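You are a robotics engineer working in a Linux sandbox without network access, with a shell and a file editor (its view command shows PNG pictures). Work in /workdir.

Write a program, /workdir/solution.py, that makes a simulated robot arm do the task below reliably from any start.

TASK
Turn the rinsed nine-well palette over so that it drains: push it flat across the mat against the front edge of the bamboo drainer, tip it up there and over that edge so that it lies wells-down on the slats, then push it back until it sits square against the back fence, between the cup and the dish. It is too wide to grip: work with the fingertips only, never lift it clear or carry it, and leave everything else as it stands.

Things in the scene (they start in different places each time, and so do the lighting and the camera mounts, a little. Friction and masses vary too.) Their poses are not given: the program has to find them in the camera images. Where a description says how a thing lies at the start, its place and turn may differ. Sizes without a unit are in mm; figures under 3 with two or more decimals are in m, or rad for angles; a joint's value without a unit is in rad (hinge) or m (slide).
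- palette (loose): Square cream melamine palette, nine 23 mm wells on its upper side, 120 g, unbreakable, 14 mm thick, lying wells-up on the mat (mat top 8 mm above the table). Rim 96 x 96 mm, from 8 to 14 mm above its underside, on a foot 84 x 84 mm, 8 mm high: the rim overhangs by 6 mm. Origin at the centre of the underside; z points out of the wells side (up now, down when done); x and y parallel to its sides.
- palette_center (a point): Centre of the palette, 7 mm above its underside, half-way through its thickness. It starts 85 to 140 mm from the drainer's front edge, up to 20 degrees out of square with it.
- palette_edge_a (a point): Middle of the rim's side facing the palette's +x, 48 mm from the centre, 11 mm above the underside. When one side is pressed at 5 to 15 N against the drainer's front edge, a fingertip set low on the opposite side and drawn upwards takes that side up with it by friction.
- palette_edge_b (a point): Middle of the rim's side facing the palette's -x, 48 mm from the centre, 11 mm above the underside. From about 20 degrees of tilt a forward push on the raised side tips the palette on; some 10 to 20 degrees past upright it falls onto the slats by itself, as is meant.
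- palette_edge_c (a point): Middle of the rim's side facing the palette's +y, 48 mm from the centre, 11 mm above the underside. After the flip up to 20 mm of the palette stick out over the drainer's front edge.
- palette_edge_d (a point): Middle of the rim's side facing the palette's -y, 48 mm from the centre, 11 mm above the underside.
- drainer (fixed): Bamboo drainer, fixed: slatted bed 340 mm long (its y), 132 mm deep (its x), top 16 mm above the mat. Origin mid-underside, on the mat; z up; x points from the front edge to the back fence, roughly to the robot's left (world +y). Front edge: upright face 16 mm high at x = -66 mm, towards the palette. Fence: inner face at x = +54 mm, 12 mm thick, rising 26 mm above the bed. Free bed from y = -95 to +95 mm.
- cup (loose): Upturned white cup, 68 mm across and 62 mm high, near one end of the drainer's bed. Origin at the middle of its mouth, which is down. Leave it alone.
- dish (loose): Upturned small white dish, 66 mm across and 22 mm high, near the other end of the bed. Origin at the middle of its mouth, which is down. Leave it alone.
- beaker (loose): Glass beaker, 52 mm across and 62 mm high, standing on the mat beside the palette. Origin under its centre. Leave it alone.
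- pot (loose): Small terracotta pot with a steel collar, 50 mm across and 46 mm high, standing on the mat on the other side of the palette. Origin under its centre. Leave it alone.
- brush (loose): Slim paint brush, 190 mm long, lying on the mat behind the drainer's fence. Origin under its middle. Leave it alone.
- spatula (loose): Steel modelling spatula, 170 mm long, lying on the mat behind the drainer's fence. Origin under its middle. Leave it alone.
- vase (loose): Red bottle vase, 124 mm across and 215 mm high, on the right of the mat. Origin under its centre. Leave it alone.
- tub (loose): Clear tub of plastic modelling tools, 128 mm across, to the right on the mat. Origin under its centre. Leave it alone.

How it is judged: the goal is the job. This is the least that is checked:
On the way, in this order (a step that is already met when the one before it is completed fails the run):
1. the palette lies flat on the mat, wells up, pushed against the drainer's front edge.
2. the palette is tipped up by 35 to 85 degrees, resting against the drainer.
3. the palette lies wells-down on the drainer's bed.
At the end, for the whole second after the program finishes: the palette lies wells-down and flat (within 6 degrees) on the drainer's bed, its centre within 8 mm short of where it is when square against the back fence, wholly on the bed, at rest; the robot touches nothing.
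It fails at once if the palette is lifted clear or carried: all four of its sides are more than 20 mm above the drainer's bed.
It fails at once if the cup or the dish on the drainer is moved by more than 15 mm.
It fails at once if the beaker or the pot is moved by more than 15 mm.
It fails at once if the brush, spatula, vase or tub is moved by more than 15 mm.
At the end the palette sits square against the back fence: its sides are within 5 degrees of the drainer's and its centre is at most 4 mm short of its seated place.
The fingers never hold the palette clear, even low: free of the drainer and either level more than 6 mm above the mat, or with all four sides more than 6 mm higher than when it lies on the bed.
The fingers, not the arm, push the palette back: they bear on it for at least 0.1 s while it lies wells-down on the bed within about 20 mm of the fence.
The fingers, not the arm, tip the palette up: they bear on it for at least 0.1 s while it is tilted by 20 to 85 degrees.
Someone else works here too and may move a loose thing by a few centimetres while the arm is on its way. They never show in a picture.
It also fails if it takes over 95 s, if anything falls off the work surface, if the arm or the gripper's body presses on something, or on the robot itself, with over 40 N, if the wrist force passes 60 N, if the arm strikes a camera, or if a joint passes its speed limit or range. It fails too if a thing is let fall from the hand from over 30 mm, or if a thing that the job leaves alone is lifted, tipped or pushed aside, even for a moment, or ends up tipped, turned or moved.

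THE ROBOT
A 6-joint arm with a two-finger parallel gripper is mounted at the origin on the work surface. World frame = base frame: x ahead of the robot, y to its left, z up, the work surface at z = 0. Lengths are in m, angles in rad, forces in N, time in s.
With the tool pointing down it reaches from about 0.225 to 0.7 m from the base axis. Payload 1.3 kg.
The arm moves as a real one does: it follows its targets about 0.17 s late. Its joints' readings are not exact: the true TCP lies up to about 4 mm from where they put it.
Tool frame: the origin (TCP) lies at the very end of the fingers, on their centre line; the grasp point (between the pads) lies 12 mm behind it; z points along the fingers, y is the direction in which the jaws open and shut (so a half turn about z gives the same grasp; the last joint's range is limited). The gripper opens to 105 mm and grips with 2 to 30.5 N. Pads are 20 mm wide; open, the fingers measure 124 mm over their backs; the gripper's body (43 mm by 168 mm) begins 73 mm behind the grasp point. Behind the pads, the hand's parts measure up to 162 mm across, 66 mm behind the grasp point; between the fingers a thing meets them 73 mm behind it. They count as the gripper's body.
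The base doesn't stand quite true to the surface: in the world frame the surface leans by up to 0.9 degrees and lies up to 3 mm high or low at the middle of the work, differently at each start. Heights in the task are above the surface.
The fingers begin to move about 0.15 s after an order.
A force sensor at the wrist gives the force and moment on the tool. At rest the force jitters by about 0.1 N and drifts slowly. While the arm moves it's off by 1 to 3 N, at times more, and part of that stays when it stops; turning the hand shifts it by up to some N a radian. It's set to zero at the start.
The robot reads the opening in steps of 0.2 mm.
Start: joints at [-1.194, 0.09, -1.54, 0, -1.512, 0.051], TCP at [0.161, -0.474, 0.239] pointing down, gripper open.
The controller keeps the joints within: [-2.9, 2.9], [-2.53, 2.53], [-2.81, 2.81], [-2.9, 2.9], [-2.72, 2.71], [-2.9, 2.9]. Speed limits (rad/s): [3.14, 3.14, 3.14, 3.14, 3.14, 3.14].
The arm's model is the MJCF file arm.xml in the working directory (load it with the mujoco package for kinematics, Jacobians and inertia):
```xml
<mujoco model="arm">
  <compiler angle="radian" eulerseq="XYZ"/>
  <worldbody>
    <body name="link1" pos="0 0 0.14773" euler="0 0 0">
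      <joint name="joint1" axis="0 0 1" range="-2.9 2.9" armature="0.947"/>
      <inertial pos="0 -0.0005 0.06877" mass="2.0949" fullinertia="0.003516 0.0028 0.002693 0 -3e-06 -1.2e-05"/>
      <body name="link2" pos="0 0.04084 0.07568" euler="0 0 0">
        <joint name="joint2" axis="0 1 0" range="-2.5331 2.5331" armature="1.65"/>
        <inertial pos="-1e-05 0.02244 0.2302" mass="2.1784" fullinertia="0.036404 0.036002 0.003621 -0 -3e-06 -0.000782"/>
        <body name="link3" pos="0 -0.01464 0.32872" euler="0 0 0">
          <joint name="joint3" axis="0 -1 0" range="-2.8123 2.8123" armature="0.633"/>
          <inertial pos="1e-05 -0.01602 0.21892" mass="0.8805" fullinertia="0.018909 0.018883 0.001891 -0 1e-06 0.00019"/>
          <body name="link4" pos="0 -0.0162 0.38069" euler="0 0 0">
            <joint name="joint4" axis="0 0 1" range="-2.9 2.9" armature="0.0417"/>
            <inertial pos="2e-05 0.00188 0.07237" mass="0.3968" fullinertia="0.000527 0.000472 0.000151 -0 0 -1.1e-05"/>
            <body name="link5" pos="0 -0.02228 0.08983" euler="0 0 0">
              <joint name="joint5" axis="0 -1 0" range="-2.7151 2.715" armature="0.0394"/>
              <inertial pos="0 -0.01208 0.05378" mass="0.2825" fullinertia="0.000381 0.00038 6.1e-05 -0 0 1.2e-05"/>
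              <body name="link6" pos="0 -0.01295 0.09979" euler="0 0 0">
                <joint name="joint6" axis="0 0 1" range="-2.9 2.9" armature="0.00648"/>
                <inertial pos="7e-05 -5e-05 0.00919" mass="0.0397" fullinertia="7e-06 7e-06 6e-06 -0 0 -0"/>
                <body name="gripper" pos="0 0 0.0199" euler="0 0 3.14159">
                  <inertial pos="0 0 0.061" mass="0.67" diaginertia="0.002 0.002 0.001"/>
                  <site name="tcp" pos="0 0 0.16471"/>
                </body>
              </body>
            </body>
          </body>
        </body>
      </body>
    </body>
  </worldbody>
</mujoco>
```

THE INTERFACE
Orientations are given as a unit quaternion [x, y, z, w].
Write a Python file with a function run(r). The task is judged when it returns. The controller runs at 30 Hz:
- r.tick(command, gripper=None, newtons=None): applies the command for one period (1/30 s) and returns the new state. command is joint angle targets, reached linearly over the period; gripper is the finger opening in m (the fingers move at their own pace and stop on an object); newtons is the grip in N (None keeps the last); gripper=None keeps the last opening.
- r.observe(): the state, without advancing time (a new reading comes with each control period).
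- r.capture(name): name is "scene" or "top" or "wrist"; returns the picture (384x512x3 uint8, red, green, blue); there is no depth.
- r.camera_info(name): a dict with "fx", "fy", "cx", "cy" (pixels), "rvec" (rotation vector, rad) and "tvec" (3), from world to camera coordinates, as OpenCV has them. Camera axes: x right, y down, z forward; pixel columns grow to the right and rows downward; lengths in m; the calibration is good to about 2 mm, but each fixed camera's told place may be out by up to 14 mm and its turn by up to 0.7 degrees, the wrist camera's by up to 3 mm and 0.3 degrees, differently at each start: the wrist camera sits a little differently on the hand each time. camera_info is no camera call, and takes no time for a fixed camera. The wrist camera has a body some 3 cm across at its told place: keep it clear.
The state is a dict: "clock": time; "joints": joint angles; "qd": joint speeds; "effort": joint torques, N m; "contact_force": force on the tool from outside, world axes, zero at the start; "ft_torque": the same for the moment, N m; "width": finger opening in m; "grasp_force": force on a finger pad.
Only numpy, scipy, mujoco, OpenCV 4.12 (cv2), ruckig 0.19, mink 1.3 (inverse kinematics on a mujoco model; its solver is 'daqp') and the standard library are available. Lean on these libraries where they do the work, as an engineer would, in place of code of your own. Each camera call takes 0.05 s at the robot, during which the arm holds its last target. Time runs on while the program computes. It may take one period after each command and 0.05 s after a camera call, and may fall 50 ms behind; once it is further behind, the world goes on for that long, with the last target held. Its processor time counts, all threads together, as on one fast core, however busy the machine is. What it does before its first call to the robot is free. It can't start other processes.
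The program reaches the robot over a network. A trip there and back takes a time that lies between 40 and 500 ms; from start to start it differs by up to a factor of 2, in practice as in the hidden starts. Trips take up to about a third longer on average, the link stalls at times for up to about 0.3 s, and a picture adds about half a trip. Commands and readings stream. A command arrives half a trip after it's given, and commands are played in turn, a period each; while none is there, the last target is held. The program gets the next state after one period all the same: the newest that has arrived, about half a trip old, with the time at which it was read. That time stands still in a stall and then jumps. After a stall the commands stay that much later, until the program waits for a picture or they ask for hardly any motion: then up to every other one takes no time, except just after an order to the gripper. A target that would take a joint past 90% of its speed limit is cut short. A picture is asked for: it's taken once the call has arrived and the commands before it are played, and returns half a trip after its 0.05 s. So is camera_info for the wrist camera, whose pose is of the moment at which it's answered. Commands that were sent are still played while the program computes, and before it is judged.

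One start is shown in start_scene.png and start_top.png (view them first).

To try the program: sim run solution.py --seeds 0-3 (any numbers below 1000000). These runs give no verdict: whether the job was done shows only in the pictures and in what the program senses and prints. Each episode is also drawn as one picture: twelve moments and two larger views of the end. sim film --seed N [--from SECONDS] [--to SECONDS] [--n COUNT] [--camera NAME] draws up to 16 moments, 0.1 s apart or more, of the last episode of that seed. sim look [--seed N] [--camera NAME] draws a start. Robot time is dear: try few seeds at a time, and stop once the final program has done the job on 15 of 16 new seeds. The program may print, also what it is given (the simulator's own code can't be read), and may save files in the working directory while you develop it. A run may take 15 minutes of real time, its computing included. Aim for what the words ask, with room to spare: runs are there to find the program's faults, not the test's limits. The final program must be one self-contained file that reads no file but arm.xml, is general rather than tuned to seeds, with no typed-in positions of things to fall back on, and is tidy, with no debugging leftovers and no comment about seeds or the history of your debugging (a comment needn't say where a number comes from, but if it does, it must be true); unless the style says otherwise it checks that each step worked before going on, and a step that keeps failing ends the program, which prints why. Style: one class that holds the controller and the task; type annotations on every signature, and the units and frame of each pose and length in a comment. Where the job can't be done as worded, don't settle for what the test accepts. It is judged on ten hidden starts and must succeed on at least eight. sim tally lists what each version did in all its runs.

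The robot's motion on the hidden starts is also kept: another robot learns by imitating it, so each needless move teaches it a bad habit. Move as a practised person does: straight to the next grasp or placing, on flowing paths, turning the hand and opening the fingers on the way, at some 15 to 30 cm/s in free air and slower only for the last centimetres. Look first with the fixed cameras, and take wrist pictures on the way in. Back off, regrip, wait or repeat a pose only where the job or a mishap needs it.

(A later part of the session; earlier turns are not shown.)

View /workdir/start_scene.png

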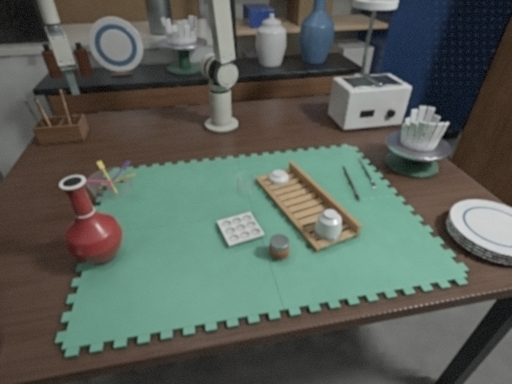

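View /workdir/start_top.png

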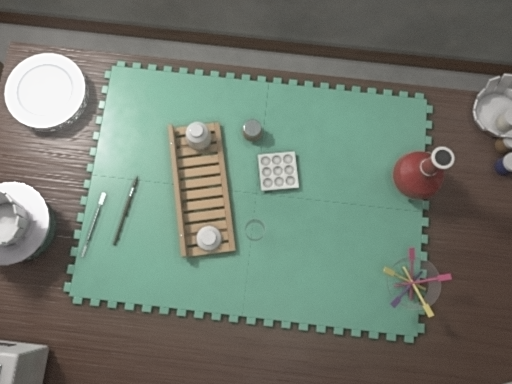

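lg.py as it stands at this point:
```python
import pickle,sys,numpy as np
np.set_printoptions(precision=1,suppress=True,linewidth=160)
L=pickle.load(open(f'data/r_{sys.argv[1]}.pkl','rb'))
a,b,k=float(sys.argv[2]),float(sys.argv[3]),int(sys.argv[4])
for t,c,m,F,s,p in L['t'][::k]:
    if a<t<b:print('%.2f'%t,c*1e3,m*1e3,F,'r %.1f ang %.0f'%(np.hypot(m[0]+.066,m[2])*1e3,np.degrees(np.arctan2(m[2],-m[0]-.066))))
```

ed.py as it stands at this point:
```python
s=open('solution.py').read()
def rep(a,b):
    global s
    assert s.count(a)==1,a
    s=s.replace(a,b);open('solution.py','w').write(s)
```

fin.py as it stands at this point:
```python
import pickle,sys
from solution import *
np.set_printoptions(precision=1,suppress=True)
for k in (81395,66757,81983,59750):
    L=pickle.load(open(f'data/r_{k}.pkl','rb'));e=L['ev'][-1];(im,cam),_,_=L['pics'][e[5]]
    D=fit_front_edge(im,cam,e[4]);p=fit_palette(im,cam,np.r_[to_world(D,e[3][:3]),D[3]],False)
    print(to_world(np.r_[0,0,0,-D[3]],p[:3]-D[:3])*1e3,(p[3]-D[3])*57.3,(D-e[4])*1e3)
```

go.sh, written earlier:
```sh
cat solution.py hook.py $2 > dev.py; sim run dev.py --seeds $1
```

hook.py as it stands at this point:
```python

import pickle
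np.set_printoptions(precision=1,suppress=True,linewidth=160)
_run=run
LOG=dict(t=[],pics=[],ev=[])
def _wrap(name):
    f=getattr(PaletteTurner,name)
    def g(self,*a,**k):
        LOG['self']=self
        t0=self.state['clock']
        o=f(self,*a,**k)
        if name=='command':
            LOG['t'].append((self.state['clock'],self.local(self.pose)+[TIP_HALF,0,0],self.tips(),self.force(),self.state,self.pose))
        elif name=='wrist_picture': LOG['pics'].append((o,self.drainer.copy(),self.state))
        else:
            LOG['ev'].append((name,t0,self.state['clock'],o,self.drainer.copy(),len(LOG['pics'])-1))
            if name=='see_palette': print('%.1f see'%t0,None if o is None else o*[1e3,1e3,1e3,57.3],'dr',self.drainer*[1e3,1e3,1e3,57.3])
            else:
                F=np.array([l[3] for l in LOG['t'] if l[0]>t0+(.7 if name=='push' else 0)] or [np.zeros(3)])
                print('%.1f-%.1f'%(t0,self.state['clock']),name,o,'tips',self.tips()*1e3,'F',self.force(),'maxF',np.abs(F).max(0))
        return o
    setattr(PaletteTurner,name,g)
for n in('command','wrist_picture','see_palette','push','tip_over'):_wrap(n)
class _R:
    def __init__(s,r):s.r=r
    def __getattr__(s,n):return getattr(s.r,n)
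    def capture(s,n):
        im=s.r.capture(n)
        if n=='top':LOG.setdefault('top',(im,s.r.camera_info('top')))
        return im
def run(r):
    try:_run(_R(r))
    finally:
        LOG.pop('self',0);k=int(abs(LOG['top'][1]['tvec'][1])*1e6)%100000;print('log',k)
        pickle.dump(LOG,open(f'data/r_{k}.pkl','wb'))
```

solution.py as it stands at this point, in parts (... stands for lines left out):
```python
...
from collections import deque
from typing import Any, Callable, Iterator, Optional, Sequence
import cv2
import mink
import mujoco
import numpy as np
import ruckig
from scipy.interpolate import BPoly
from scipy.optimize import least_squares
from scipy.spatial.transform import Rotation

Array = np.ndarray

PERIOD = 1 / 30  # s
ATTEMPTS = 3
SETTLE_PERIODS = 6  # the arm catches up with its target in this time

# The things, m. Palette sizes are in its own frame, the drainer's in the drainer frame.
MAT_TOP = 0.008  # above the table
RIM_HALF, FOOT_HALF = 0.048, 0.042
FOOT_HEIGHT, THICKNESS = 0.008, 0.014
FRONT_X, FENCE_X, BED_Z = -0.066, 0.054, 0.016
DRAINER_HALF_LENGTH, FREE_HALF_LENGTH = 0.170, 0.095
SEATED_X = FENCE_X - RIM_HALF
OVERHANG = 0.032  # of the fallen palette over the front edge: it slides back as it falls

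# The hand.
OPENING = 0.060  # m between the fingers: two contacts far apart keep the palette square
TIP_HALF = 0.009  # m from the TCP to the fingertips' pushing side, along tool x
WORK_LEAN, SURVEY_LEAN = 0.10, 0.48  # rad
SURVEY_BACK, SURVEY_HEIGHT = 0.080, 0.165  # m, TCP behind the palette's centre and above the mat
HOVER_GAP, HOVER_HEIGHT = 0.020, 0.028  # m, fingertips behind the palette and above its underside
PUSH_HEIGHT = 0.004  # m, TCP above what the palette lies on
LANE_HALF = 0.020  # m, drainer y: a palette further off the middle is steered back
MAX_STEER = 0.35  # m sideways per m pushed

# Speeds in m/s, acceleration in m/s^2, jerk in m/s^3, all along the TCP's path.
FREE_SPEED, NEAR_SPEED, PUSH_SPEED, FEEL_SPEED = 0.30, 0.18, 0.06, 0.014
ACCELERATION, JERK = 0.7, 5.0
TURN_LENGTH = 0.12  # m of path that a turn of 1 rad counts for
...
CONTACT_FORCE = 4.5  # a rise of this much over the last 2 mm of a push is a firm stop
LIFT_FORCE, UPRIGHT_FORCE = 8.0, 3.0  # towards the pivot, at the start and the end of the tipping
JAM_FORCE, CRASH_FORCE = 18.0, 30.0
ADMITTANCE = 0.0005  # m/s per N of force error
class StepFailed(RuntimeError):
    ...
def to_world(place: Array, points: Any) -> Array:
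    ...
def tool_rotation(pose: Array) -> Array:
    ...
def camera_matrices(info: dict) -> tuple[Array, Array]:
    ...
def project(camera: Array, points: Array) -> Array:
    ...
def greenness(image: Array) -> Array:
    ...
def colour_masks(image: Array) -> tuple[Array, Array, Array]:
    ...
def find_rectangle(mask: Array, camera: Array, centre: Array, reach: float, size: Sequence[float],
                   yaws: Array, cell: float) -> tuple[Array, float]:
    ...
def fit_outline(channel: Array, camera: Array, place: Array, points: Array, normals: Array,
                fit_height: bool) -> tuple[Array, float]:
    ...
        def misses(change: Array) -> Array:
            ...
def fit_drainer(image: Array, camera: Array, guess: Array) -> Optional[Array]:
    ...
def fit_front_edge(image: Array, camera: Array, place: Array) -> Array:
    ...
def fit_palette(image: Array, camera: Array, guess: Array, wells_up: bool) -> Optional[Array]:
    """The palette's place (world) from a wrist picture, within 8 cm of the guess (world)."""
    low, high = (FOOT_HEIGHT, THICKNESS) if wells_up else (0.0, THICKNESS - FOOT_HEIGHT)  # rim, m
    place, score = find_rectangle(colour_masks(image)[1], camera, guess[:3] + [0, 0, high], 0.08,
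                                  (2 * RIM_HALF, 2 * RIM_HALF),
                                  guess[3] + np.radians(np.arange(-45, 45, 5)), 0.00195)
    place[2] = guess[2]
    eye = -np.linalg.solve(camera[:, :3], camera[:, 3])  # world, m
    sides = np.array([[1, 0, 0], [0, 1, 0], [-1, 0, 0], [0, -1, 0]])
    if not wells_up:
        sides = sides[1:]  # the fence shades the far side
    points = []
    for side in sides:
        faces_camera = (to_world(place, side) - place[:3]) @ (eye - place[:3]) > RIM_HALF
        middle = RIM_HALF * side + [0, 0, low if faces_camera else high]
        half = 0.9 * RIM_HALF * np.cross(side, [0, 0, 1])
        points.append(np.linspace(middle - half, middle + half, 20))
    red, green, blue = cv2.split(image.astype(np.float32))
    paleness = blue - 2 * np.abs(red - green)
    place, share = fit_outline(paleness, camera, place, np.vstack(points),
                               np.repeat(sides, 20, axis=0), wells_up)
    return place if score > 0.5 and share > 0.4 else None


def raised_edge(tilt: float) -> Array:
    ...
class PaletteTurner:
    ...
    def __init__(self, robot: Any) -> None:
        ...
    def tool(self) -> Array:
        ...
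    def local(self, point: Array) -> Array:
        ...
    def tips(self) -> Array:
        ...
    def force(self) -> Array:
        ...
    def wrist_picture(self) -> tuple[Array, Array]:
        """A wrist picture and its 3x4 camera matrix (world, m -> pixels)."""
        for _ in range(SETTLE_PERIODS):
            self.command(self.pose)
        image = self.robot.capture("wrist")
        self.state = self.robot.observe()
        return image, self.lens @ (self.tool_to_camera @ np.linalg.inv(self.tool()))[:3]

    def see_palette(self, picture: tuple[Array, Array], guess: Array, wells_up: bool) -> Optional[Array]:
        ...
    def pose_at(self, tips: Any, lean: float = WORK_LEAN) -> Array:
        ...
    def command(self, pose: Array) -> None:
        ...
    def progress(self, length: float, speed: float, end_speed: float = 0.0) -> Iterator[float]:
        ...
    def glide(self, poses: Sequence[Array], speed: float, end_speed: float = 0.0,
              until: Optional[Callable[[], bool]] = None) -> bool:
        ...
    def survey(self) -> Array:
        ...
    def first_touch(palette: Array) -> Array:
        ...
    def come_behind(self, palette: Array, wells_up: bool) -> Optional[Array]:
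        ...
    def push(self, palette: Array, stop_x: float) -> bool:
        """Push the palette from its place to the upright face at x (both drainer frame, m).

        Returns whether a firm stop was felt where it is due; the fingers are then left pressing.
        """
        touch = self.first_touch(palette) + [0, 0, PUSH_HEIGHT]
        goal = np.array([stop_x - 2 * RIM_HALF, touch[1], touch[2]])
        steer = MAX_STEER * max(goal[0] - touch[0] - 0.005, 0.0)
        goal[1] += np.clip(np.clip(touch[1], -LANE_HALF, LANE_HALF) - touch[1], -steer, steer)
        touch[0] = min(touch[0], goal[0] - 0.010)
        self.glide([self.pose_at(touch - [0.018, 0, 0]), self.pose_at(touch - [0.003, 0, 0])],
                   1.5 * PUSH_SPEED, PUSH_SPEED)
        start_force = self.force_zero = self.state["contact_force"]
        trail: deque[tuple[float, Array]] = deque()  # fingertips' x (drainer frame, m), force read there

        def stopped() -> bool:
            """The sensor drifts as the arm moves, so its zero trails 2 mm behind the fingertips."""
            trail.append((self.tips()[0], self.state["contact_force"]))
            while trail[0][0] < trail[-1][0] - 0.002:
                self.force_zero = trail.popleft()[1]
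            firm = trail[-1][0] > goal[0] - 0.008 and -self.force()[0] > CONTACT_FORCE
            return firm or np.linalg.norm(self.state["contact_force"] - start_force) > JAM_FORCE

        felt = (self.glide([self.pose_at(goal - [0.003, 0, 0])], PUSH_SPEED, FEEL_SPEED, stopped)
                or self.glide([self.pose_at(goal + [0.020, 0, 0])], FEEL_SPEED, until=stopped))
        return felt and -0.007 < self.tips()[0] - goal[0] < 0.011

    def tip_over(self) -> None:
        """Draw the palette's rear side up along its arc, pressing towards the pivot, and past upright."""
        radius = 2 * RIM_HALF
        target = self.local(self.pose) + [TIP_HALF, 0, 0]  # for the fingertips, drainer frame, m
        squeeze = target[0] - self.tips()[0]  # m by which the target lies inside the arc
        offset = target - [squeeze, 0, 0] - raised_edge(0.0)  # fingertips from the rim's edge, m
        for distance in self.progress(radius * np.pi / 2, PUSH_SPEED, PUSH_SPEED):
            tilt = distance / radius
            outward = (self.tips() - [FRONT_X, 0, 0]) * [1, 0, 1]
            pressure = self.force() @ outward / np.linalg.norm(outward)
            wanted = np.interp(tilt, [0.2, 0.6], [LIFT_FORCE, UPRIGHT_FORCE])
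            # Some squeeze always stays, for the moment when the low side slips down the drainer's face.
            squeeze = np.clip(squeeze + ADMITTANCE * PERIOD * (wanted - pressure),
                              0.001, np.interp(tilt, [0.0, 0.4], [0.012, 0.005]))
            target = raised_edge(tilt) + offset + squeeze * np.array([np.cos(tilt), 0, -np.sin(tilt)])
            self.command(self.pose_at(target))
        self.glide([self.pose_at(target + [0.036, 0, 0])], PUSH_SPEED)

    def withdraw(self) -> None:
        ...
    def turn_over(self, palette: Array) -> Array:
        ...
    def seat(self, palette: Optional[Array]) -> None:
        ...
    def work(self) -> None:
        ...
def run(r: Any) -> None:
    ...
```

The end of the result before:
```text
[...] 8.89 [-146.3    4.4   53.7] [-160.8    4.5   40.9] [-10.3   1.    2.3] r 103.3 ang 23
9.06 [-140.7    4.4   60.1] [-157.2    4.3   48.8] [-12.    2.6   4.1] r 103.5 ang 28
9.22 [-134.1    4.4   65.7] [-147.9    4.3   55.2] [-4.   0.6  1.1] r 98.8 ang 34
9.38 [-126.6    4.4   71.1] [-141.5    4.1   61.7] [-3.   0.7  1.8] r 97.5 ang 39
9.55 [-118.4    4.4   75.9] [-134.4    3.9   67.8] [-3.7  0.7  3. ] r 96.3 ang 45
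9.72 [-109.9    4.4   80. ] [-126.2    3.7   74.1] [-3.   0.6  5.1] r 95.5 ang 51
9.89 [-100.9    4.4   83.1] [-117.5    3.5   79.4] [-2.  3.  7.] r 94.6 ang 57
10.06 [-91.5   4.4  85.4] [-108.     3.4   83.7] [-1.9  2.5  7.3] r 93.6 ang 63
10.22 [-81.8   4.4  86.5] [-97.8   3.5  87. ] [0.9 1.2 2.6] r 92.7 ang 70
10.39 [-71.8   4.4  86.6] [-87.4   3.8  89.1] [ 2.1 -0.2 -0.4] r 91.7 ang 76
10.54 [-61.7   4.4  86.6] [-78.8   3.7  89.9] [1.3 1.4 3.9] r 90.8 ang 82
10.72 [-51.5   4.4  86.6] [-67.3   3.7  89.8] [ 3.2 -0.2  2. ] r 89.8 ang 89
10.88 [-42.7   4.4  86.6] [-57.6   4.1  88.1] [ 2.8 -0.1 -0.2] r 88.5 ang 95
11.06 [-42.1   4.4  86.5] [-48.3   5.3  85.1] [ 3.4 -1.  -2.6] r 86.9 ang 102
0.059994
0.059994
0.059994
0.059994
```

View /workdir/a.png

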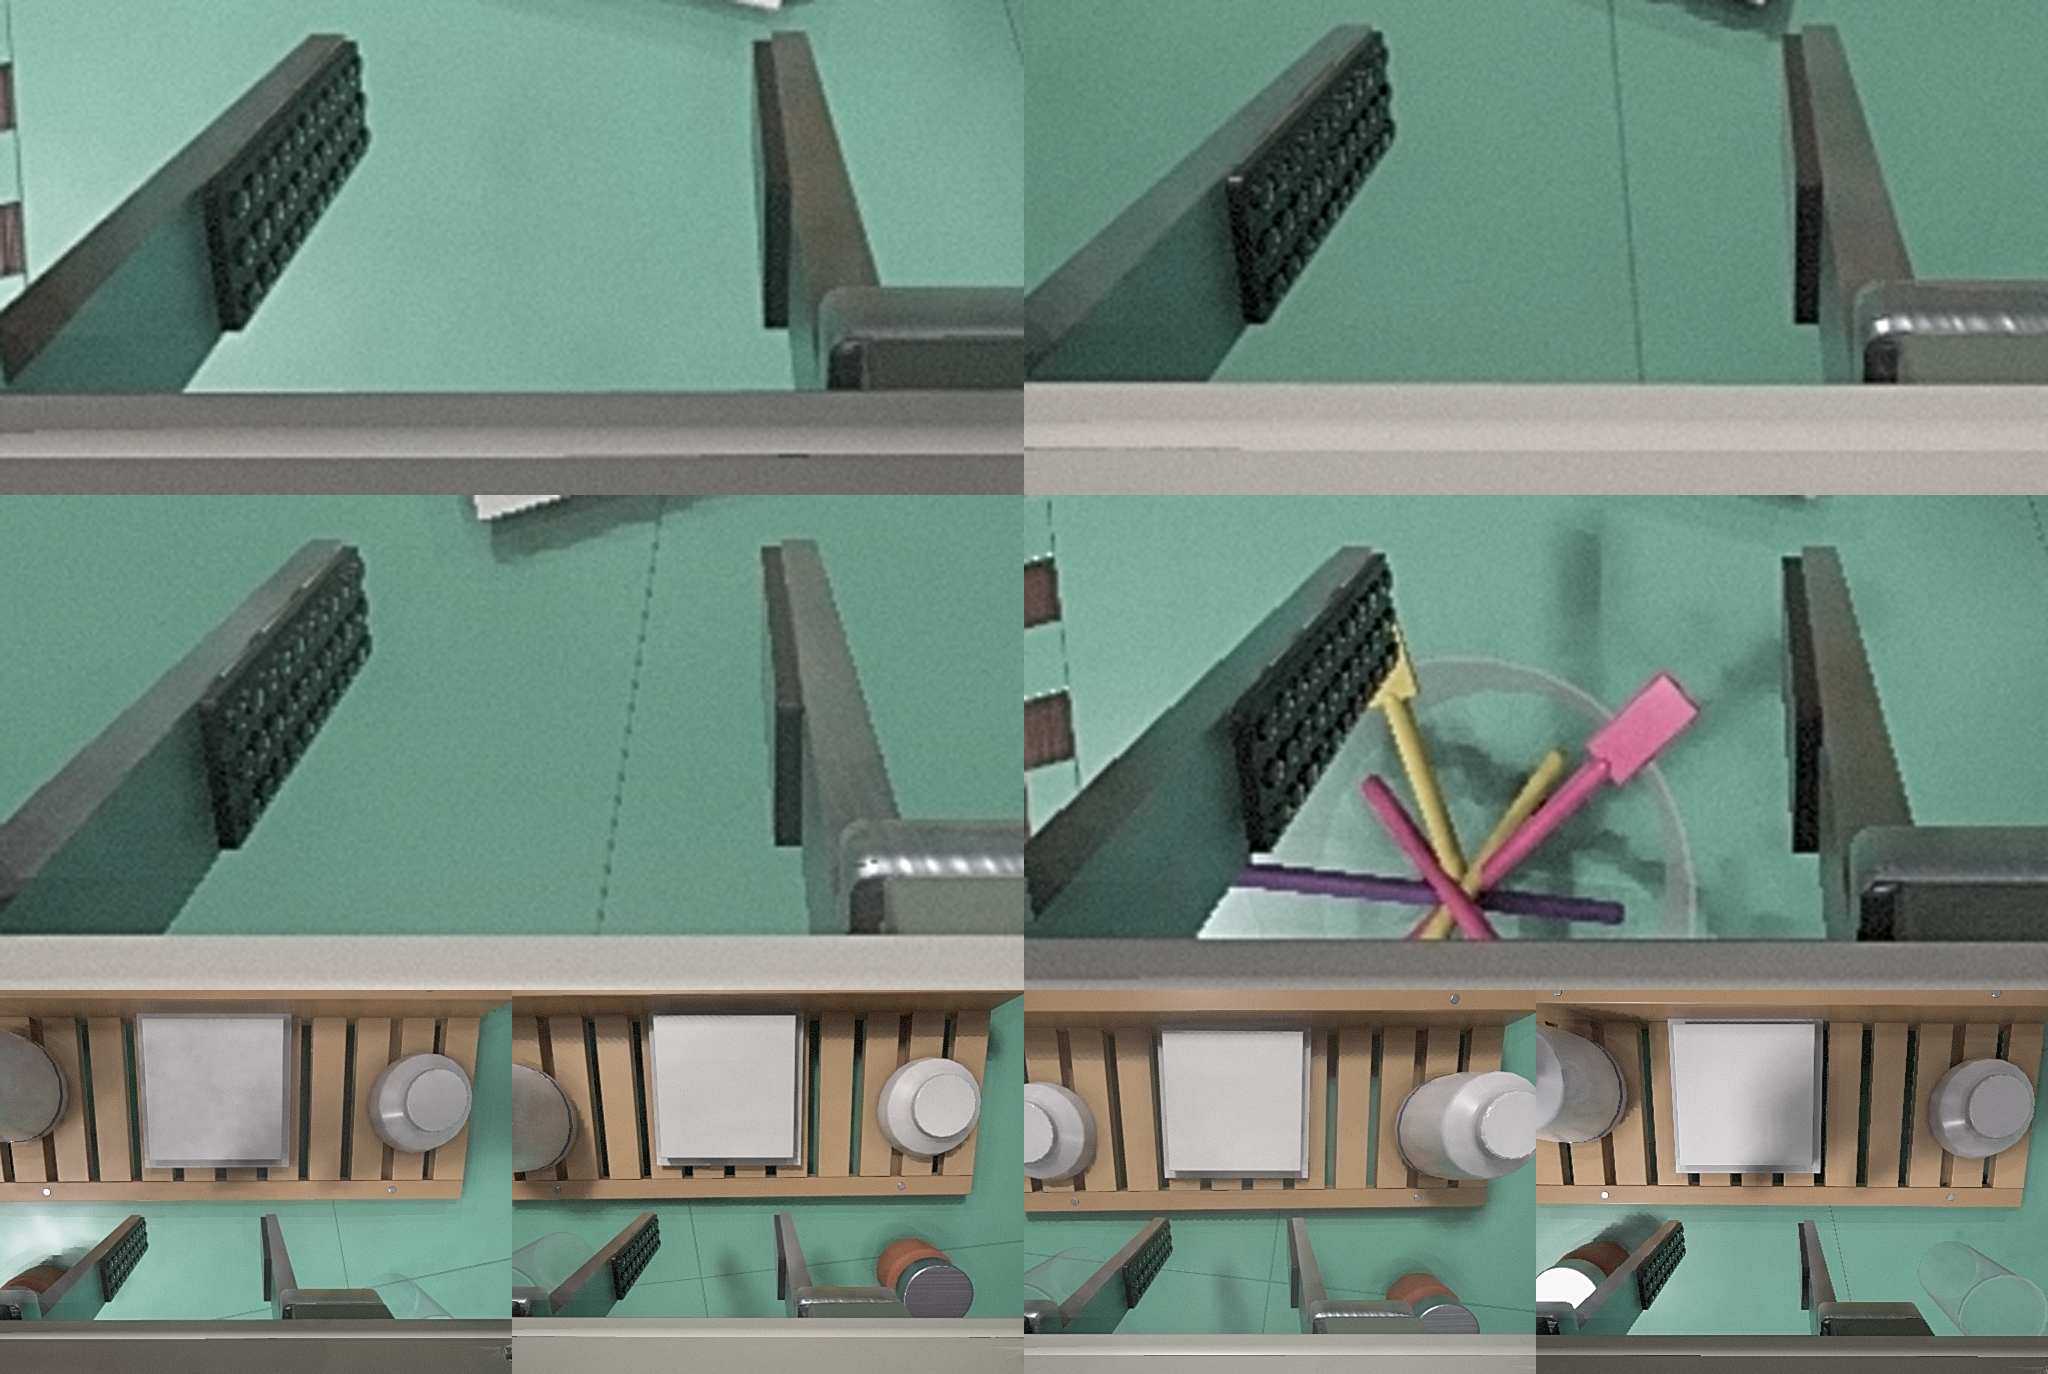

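```bash
cd /workdir; sim film --seed 11 --from 1.2 --to 5.6 --n 12 --camera scene; cat > tb.py <<'E'
import pickle,glob
from solution import *
o=[]
for f in sorted(glob.glob('data/r_*.pkl')):
    L=pickle.load(open(f,'rb'));im,c=L['top'];K,T=camera_matrices(c);cam=K@T[:3];im=im[...,::-1].copy()
    for l in L['t']:
        p=l[5]
        if p[2]<.17:
            R=tool_rotation(p);q=project(cam,np.array([p[:3]+R@[-.022,y,-.085] for y in(-.084,.084)]))
            cv2.line(im,*[tuple(int(a) for a in u) for u in q],(0,0,255))
    o.append(im[60:360,200:])
cv2.imwrite('a.png',cv2.resize(np.vstack([np.hstack(o[i:i+4]) for i in range(0,len(o)-3,4)]),None,fx=1.4,fy=1.4))
E
python tb.py; ls -t pics | head -1
```

View /workdir/a.png

```text
picture: /workdir/pics/part_1_11.png
part_1_11.png
```

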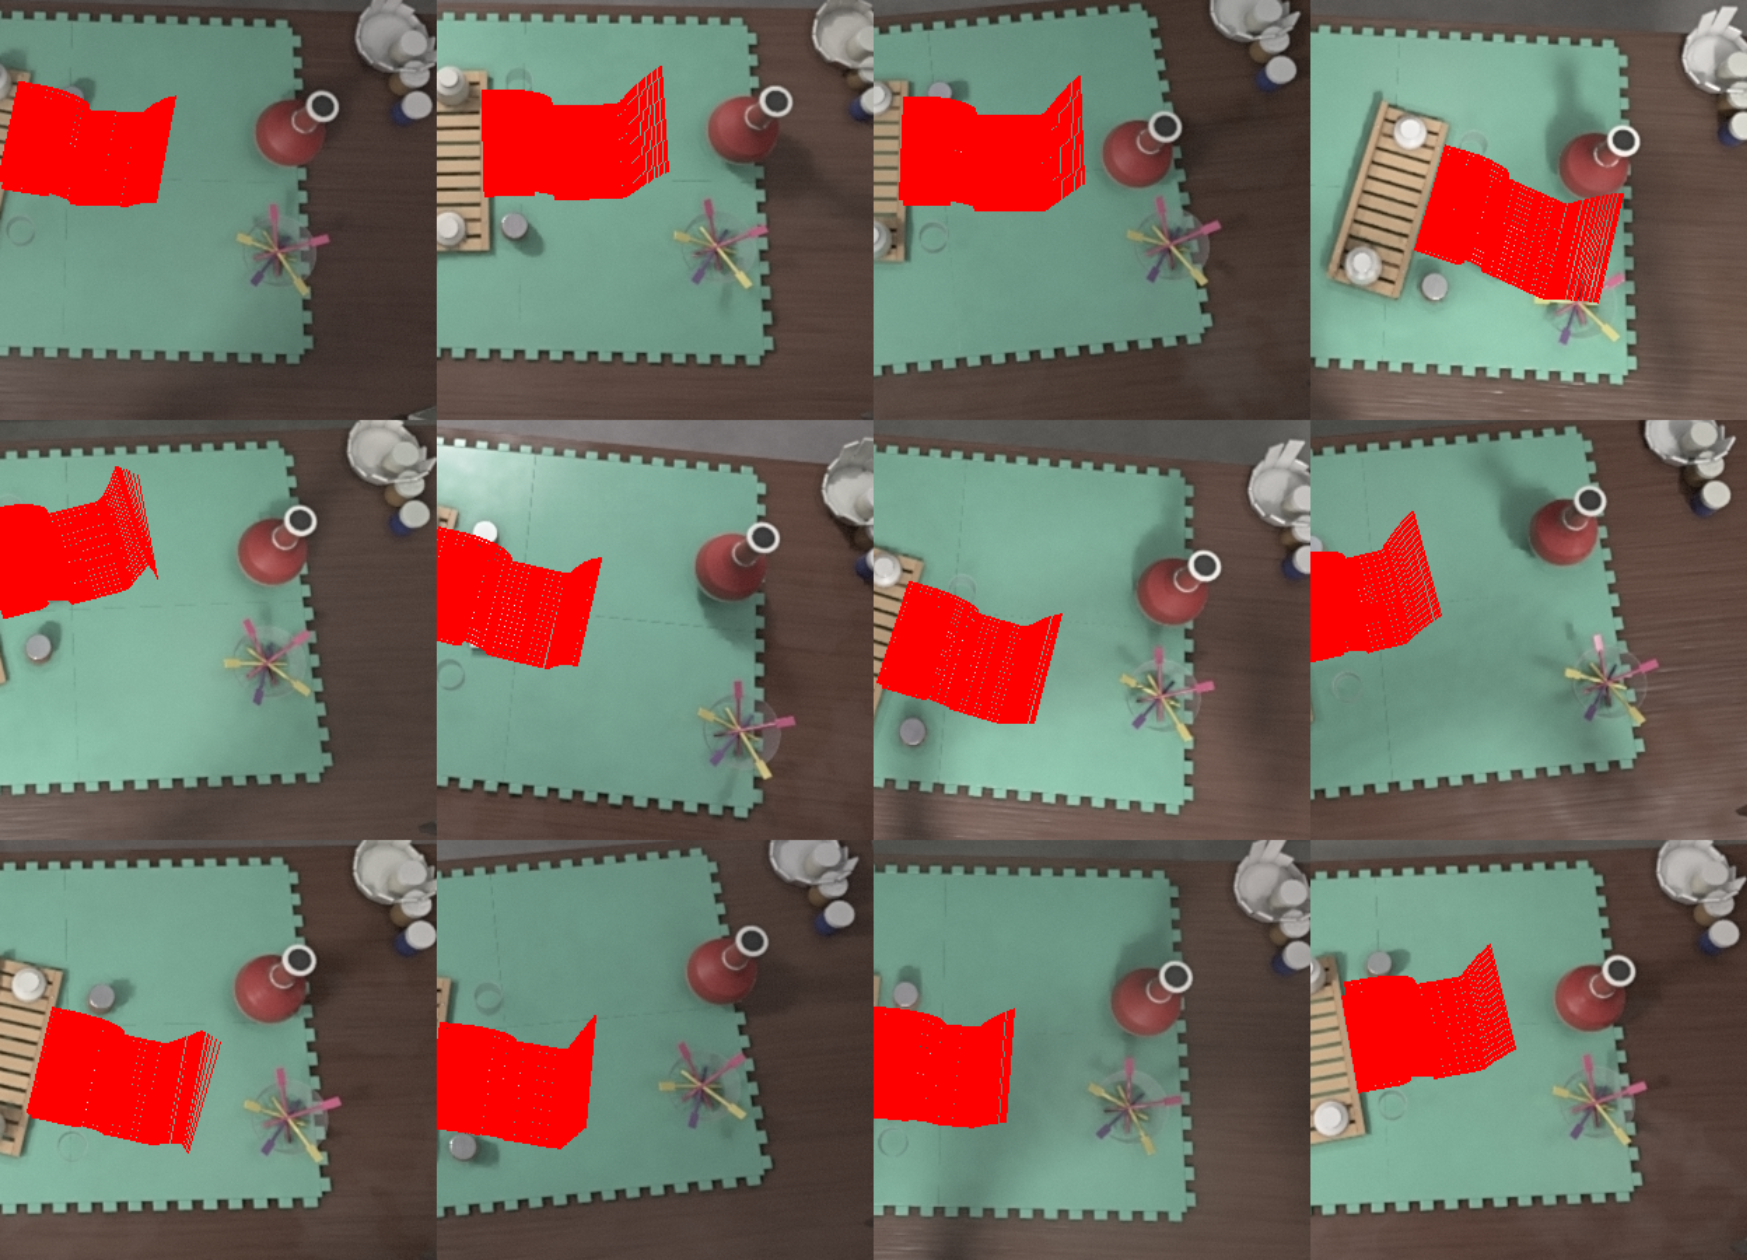

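```bash
cd /workdir; cat > tr.py <<'E'
import pickle
from solution import *
np.set_printoptions(precision=3,suppress=True)
L=pickle.load(open('data/r_63647.pkl','rb'));im,c=L['top'];K,T=camera_matrices(c);cam=K@T[:3];(w,wc),_,_=L['pics'][0]
cv2.imwrite('b.png',np.hstack([cv2.resize(im[150:310,320:450],(624,768),interpolation=cv2.INTER_CUBIC),cv2.resize(w,None,fx=2,fy=2)])[...,::-1])
X=cv2.triangulatePoints(cam,wc,np.array([362.,274]),np.array([146.,262]));X=(X[:3]/X[3]).ravel();print(X,project(cam,X),project(wc,X))
def bp(cam,u,z):
    m=np.linalg.solve(np.c_[cam[:,:2],cam[:,2]*z+cam[:,3]],np.r_[u,1]);return np.r_[m[:2]/m[2],z]
for n,P in dict(yellow=X,pink=bp(wc,[233,272],X[2]),vasetop=bp(cam,[423.5,160.5],.223),belly=bp(cam,[402,178],.065)).items():
    d=[];e=[]
    for l in L['t']:
        p=l[5];q=tool_rotation(p).T@(P-p[:3])
        d.append(np.linalg.norm(q-np.clip(q,[-.022,-.084,-.17],[.022,.084,-.078])));e.append(np.linalg.norm(q-np.clip(q,[-.012,-.045,-.08],[.012,.045,0])))
    print(n,P,'body',min(d),L['t'][np.argmin(d)][0],'fingers',min(e),L['t'][np.argmin(e)][0])
E
python tr.py
```

View /workdir/pics/part_1_11.png

```text
[ 0.391 -0.247  0.031] [361.56 273.66] [144.663 265.07 ]
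yellow [ 0.391 -0.247  0.031] body 0.05066590204446072 5.1583 fingers 0.037658897217452914 4.8667
pink [ 0.474 -0.274  0.031] body 0.05209440203317874 5.125 fingers 0.018359908913159945 4.8667
vasetop [ 0.628 -0.334  0.223] body 0.0860149002357053 3.7167 fingers 0.12639243826738364 3.25
belly [ 0.631 -0.338  0.065] body 0.09751689438188503 5.025 fingers 0.13513549137118488 4.9
```

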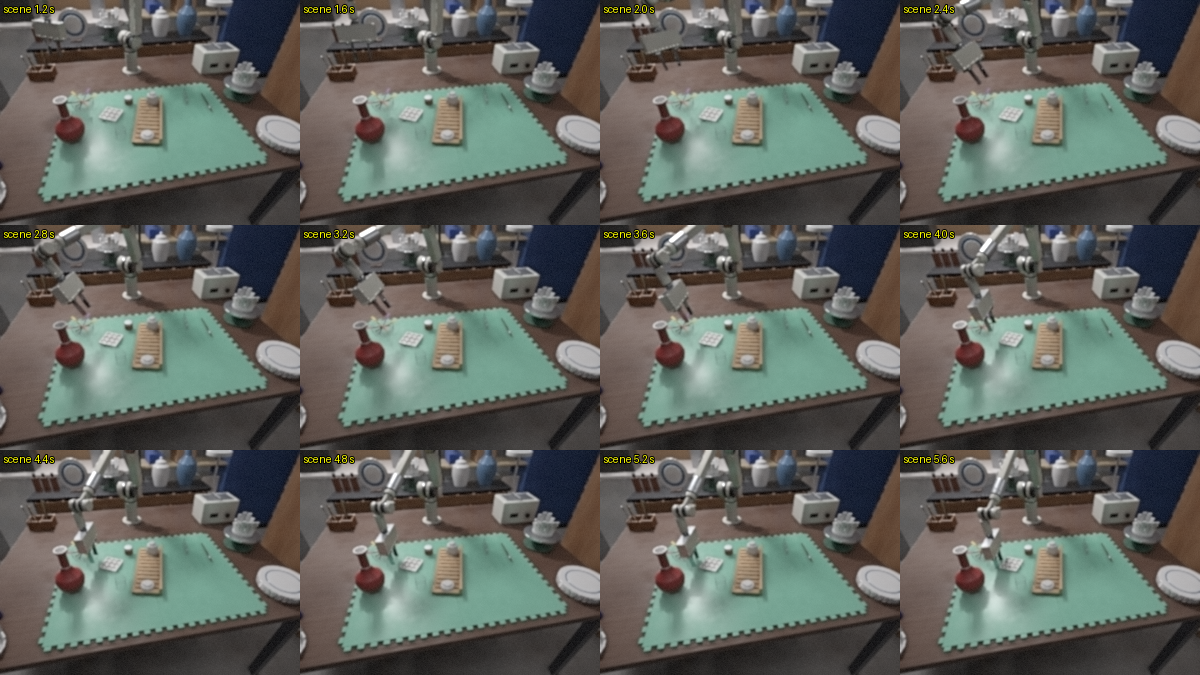

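```bash
cd /workdir; python lg.py 63647 3.2 5.4 4; python - <<'E'
from ed import rep
rep("""    red, green, blue = cv2.split(image.astype(np.float32))
    paleness = blue - 2 * np.abs(red - green)
""","""    if wells_up:
        red, green, blue = cv2.split(image.astype(np.float32))
        paleness = blue - 2 * np.abs(red - green)
    else:  # by tint alone, since the foot shades the rim
        paleness = -600 * np.minimum(np.abs(greenness(image) + 0.01), 0.08)
""")
rep("0.020, 0.028","0.012, 0.030")
rep("PUSH_HEIGHT = 0.004  # m, TCP above what the palette lies on","PUSH_HEIGHT = 0.0065  # m, TCP above the palette's underside as the camera places it")
rep("touch - [0.018, 0, 0]","touch - [HOVER_GAP, 0, 0]")
rep("TIP_HALF = 0.009","TIP_HALF = 0.010")
rep("""            squeeze = np.clip(squeeze + ADMITTANCE * PERIOD * (wanted - pressure),
                              0.001, np.interp(tilt, [0.0, 0.4], [0.012, 0.005]))
""","""            least = np.interp(tilt, [0.7, 1.3], [0.001, 0.003])
            most = np.interp(tilt, [0.0, 0.4], [0.012, 0.005])
            squeeze = np.clip(squeeze + ADMITTANCE * PERIOD * (wanted - pressure), least, most)
""")
rep("goal[0] - 0.008 and","goal[0] - 0.009 and")
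rep("felt and -0.007 <","felt and -0.009 <")
rep("self.pose_at(goal - [0.003, 0, 0])","self.pose_at(goal - [0.005, 0, 0])")
rep("goal[0] - 0.010)","goal[0] - 0.012)")
E
sed -i 's/^for k in .*/import glob\nfor k in [f[7:-4] for f in glob.glob("data\/r_*")]:/' fin.py; python fin.py
```

```text
3.28 [-280.5   35.6  143.5] [-284.    34.8  168.7] [ 1.2 -0.7  0.7] r 275.6 ang 38
3.42 [-278.8   35.3  121. ] [-283.    34.7  157.8] [ 2.1 -1.4  0.7] r 268.3 ang 36
3.54 [-277.4   35.    98. ] [-280.9   34.5  142. ] [ 0.7 -1.   2.1] r 257.6 ang 33
3.67 [-276.1   34.8   74.7] [-278.7   34.5  121.8] [3.7 1.2 1.6] r 245.1 ang 30
3.72 [-275.    34.6   51.5] [-278.3   34.4  115.4] [3.2 0.4 0.6] r 241.7 ang 29
3.95 [-274.2   34.4   33.9] [-275.7   34.2   83.4] [ 3.9 -0.6  0.3] r 225.7 ang 22
4.08 [-274.    34.4   27.7] [-276.3   33.3   77.6] [ 1.4 -1.5  0.8] r 224.2 ang 20
4.22 [-273.9   34.4   27.5] [-276.4   32.8   63.3] [ 3.   0.3 -0.2] r 219.7 ang 17
4.35 [-273.9   34.4   27.5] [-274.9   33.6   44.6] [ 2.8 -2.4 -0.4] r 213.6 ang 12
4.79 [-273.9   34.4   25.6] [-274.2   34.    28.2] [ 3.3 -0.8  0.4] r 210.1 ang 8
4.93 [-273.    34.3   16.2] [-274.1   34.1   27.6] [ 3.1 -0.9  0.4] r 210.0 ang 8
5.07 [-267.9   34.3    5.9] [-274.1   33.8   24.1] [2.8 0.4 0.8] r 209.5 ang 7
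5.20 [-259.2   34.3    2.8] [-272.6   34.2   15.1] [ 3.5 -1.  -0.1] r 207.1 ang 4
5.33 [-251.4   33.1    2.8] [-266.6   34.9    6.3] [-0.4  0.3 -0.5] r 200.7 ang 2
[ 5.8 -7.9 16. ] -0.1850988960773594 [-0.   0.   0.  -0.1]
[  6.  -20.8  16. ] -0.04872760579899577 [ 0.   0.   0.  -0.2]
[ 6.4  5.2 16. ] -0.4143108112461934 [-0.8 -4.   0.  13.2]
[ 5.2 -6.9 16. ] -1.6276112435089947 [ 0.4 -2.1  0.  16.7]
[ 5.8  4.7 16. ] -0.6707878431491373 [-0.   0.   0.   0.2]
[ 5.7  4.  16. ] -0.4738500306155371 [-0.  -0.   0.  -0.2]
[ 5.8 20.9 16. ] 0.2816873726642915 [0.  0.  0.  0.1]
[ 6.1  1.9 16. ] 0.522194748913974 [  0.1  -3.2   0.  -10.1]
[ 6.4 14.9 16. ] 0.007209098757993115 [-0.7 -4.2  0.   2.3]
[ 5.8 -0.5 16. ] -0.010797518600029176 [0.  0.  0.  0.2]
[ 5.8 -1.6 16. ] -0.5652933830099218 [ 0.   0.   0.  -0.1]
[ 5.7  5.1 16. ] 0.1426833920571602 [0. 0. 0. 0.]
```

```bash
cd /workdir; python - <<'E'
from ed import rep
rep("""        for _ in range(SETTLE_PERIODS):
            self.command(self.pose)
""","""        for waited in range(1, 30):
            self.command(self.pose)
            if waited >= SETTLE_PERIODS and np.abs(self.state["qd"]).max() < SETTLED_JOINT_SPEED:
                break
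""")
rep("SETTLE_PERIODS = 6  # the arm catches up with its target in this time\n","SETTLE_PERIODS = 5  # the least time that the arm needs to catch up with its target\nSETTLED_JOINT_SPEED = 0.08  # rad/s\n")
s=open('hook.py').read()
s=s.replace("'dr',self.drainer*[1e3,1e3,1e3,57.3])","'guess',a[1][:2]*1e3,'dr',self.drainer*[1e3,1e3,1e3,57.3])")
open('hook.py','w').write(s)
E
echo "PUSH_HEIGHT+=0.003" > high.py
cat > drop.py <<'E'
_t=PaletteTurner.tip_over;_n=[0]
def _tip(self):
    _n[0]+=1
    if _n[0]>1:return _t(self)
    t=self.tips();self.glide([self.pose_at(t+[.005,0,.03]),self.pose_at(t+[-.01,0,.1]),self.pose_at([-.037,t[1],.09])],.12)
PaletteTurner.tip_over=_tip
E
sh go.sh 8-9 high.py; sh go.sh 4 drop.py
```

```text
seed 8: ran (17.13 s)
  peaks (forces smoothed over 0.04 s; joint_speed as a share of its limit): {'wrist_N': 10.29, 'joint_speed': 0.29}
  printed:
    3.9 see [-156.9   -7.    -0.9   -4.8] guess [-168.6  -12. ] dr [556.5 240.1   7.9  97.8]
    5.5 see [-158.1   -7.3   -1.4   -4.9] guess [-156.9   -7. ] dr [556.5 240.1   7.9  97.8]
    5.5-7.4 push True tips [-162.2   -3.4    8.2] F [-4.5 -0.2 -0.8] maxF [4.5 1.7 1.9]
    7.4-10.7 tip_over None tips [-46.6  -2.5  92.9] F [ 0.1 -0.2  0. ] maxF [9.4 3.  7.7]
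    12.2 see [-48.6  -4.5  16.    0.7] guess [-50.   -3.4] dr [556.5 240.1   7.9  97.8]
    12.2-14.7 push True tips [-36.6  -5.4  25.5] F [-5.4  0.5  0.5] maxF [5.4 1.7 1.8]
    15.8 see [ 5.6 -5.3 16.  -0.5] guess [11.4 -5.4] dr [556.7 238.2   7.9  98.2]
    Done: the palette lies wells-down against the fence.
    log 76483
seed 9: ran (12.72 s)
  peaks (forces smoothed over 0.04 s; joint_speed as a share of its limit): {'wrist_N': 54.33, 'joint_speed': 0.33}
  printed:
    3.6 see [-166.    17.9   -0.    17.2] guess [-166.    1.] dr [559.5 149.6   7.4  97.5]
    5.2 see [-167.6   17.2    0.4   17.2] guess [-166.    17.9] dr [559.5 149.6   7.4  97.5]
    5.2-7.4 push True tips [-164.     2.6   10.3] F [-5.1 -0.3 -0.1] maxF [5.1 2.1 1.4]
    7.4-10.7 tip_over None tips [-48.1   3.5  94.3] F [ 0.7  0.5 -0.6] maxF [10.   3.2  5.1]
    Stopped: the hand ran into something.
    log 91096
seed 8 drawn, picture: /workdir/pics/film_26_8.png
seed 9 drawn, picture: /workdir/pics/film_26_9.png
2 run
seed 4: ran (24.8 s)
  peaks (forces smoothed over 0.04 s; joint_speed as a share of its limit): {'wrist_N': 18.23, 'joint_speed': 0.31}
  printed:
    3.2 see [-171.9   -8.3   -0.5  -12.7] guess [-174.3   -1.6] dr [524.6 187.9   8.8  77.9]
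    4.9 see [-174.2   -9.2   -0.9  -12.8] guess [-171.9   -8.3] dr [524.6 187.9   8.8  77.9]
    4.9-7.0 push True tips [-165.     1.4    5.5] F [-4.9  0.1  2. ] maxF [4.9 1.9 2. ]
    10.1 see [-119.2    0.8   16.     0.6] guess [-50.    1.4] dr [524.6 187.9   8.8  77.9]
    11.2 see [-122.1    0.7   16.     0.6] guess [-119.2    0.8] dr [524.6 187.9   8.8  77.9]
    12.0 see [-123.4   -0.2   -1.2    0.1] guess [-117.     1.4] dr [524.6 187.9   8.8  77.9]
    12.0-13.2 push True tips [-164.8    0.8    4.3] F [-5.4  2.2  1.5] maxF [5.4 2.2 1.5]
    13.2-16.5 tip_over None tips [-51.1  -0.7  90.8] F [ 0.2 -0.4  2.6] maxF [16.   4.5  9.2]
    17.7 see [-50.5  -2.6  16.    0.9] guess [-50.    0.8] dr [524.6 187.9   8.8  77.9]
    17.7-19.7 push True tips [-45.7  -3.7  22.6] F [-5.  -0.8  2. ] maxF [4.9 1.7 1.9]
    20.8 see [ 3.3 -7.9 16.  -3.6] guess [ 2.3 -3.7] dr [524.  184.4   8.8  78.2]
    20.8-22.4 push True tips [-42.1  -5.2  22.5] F [-4.6  0.4  2.1] maxF [4.6 1.8 2.1]
    23.5 see [ 3.9 -8.3 16.  -2.7] guess [ 5.9 -5.2] dr [524.  184.4   8.8  78.3]
    Done: the palette lies wells-down against the fence.
    log 72415
seed 4 drawn, picture: /workdir/pics/film_27_4.png
1 run
```

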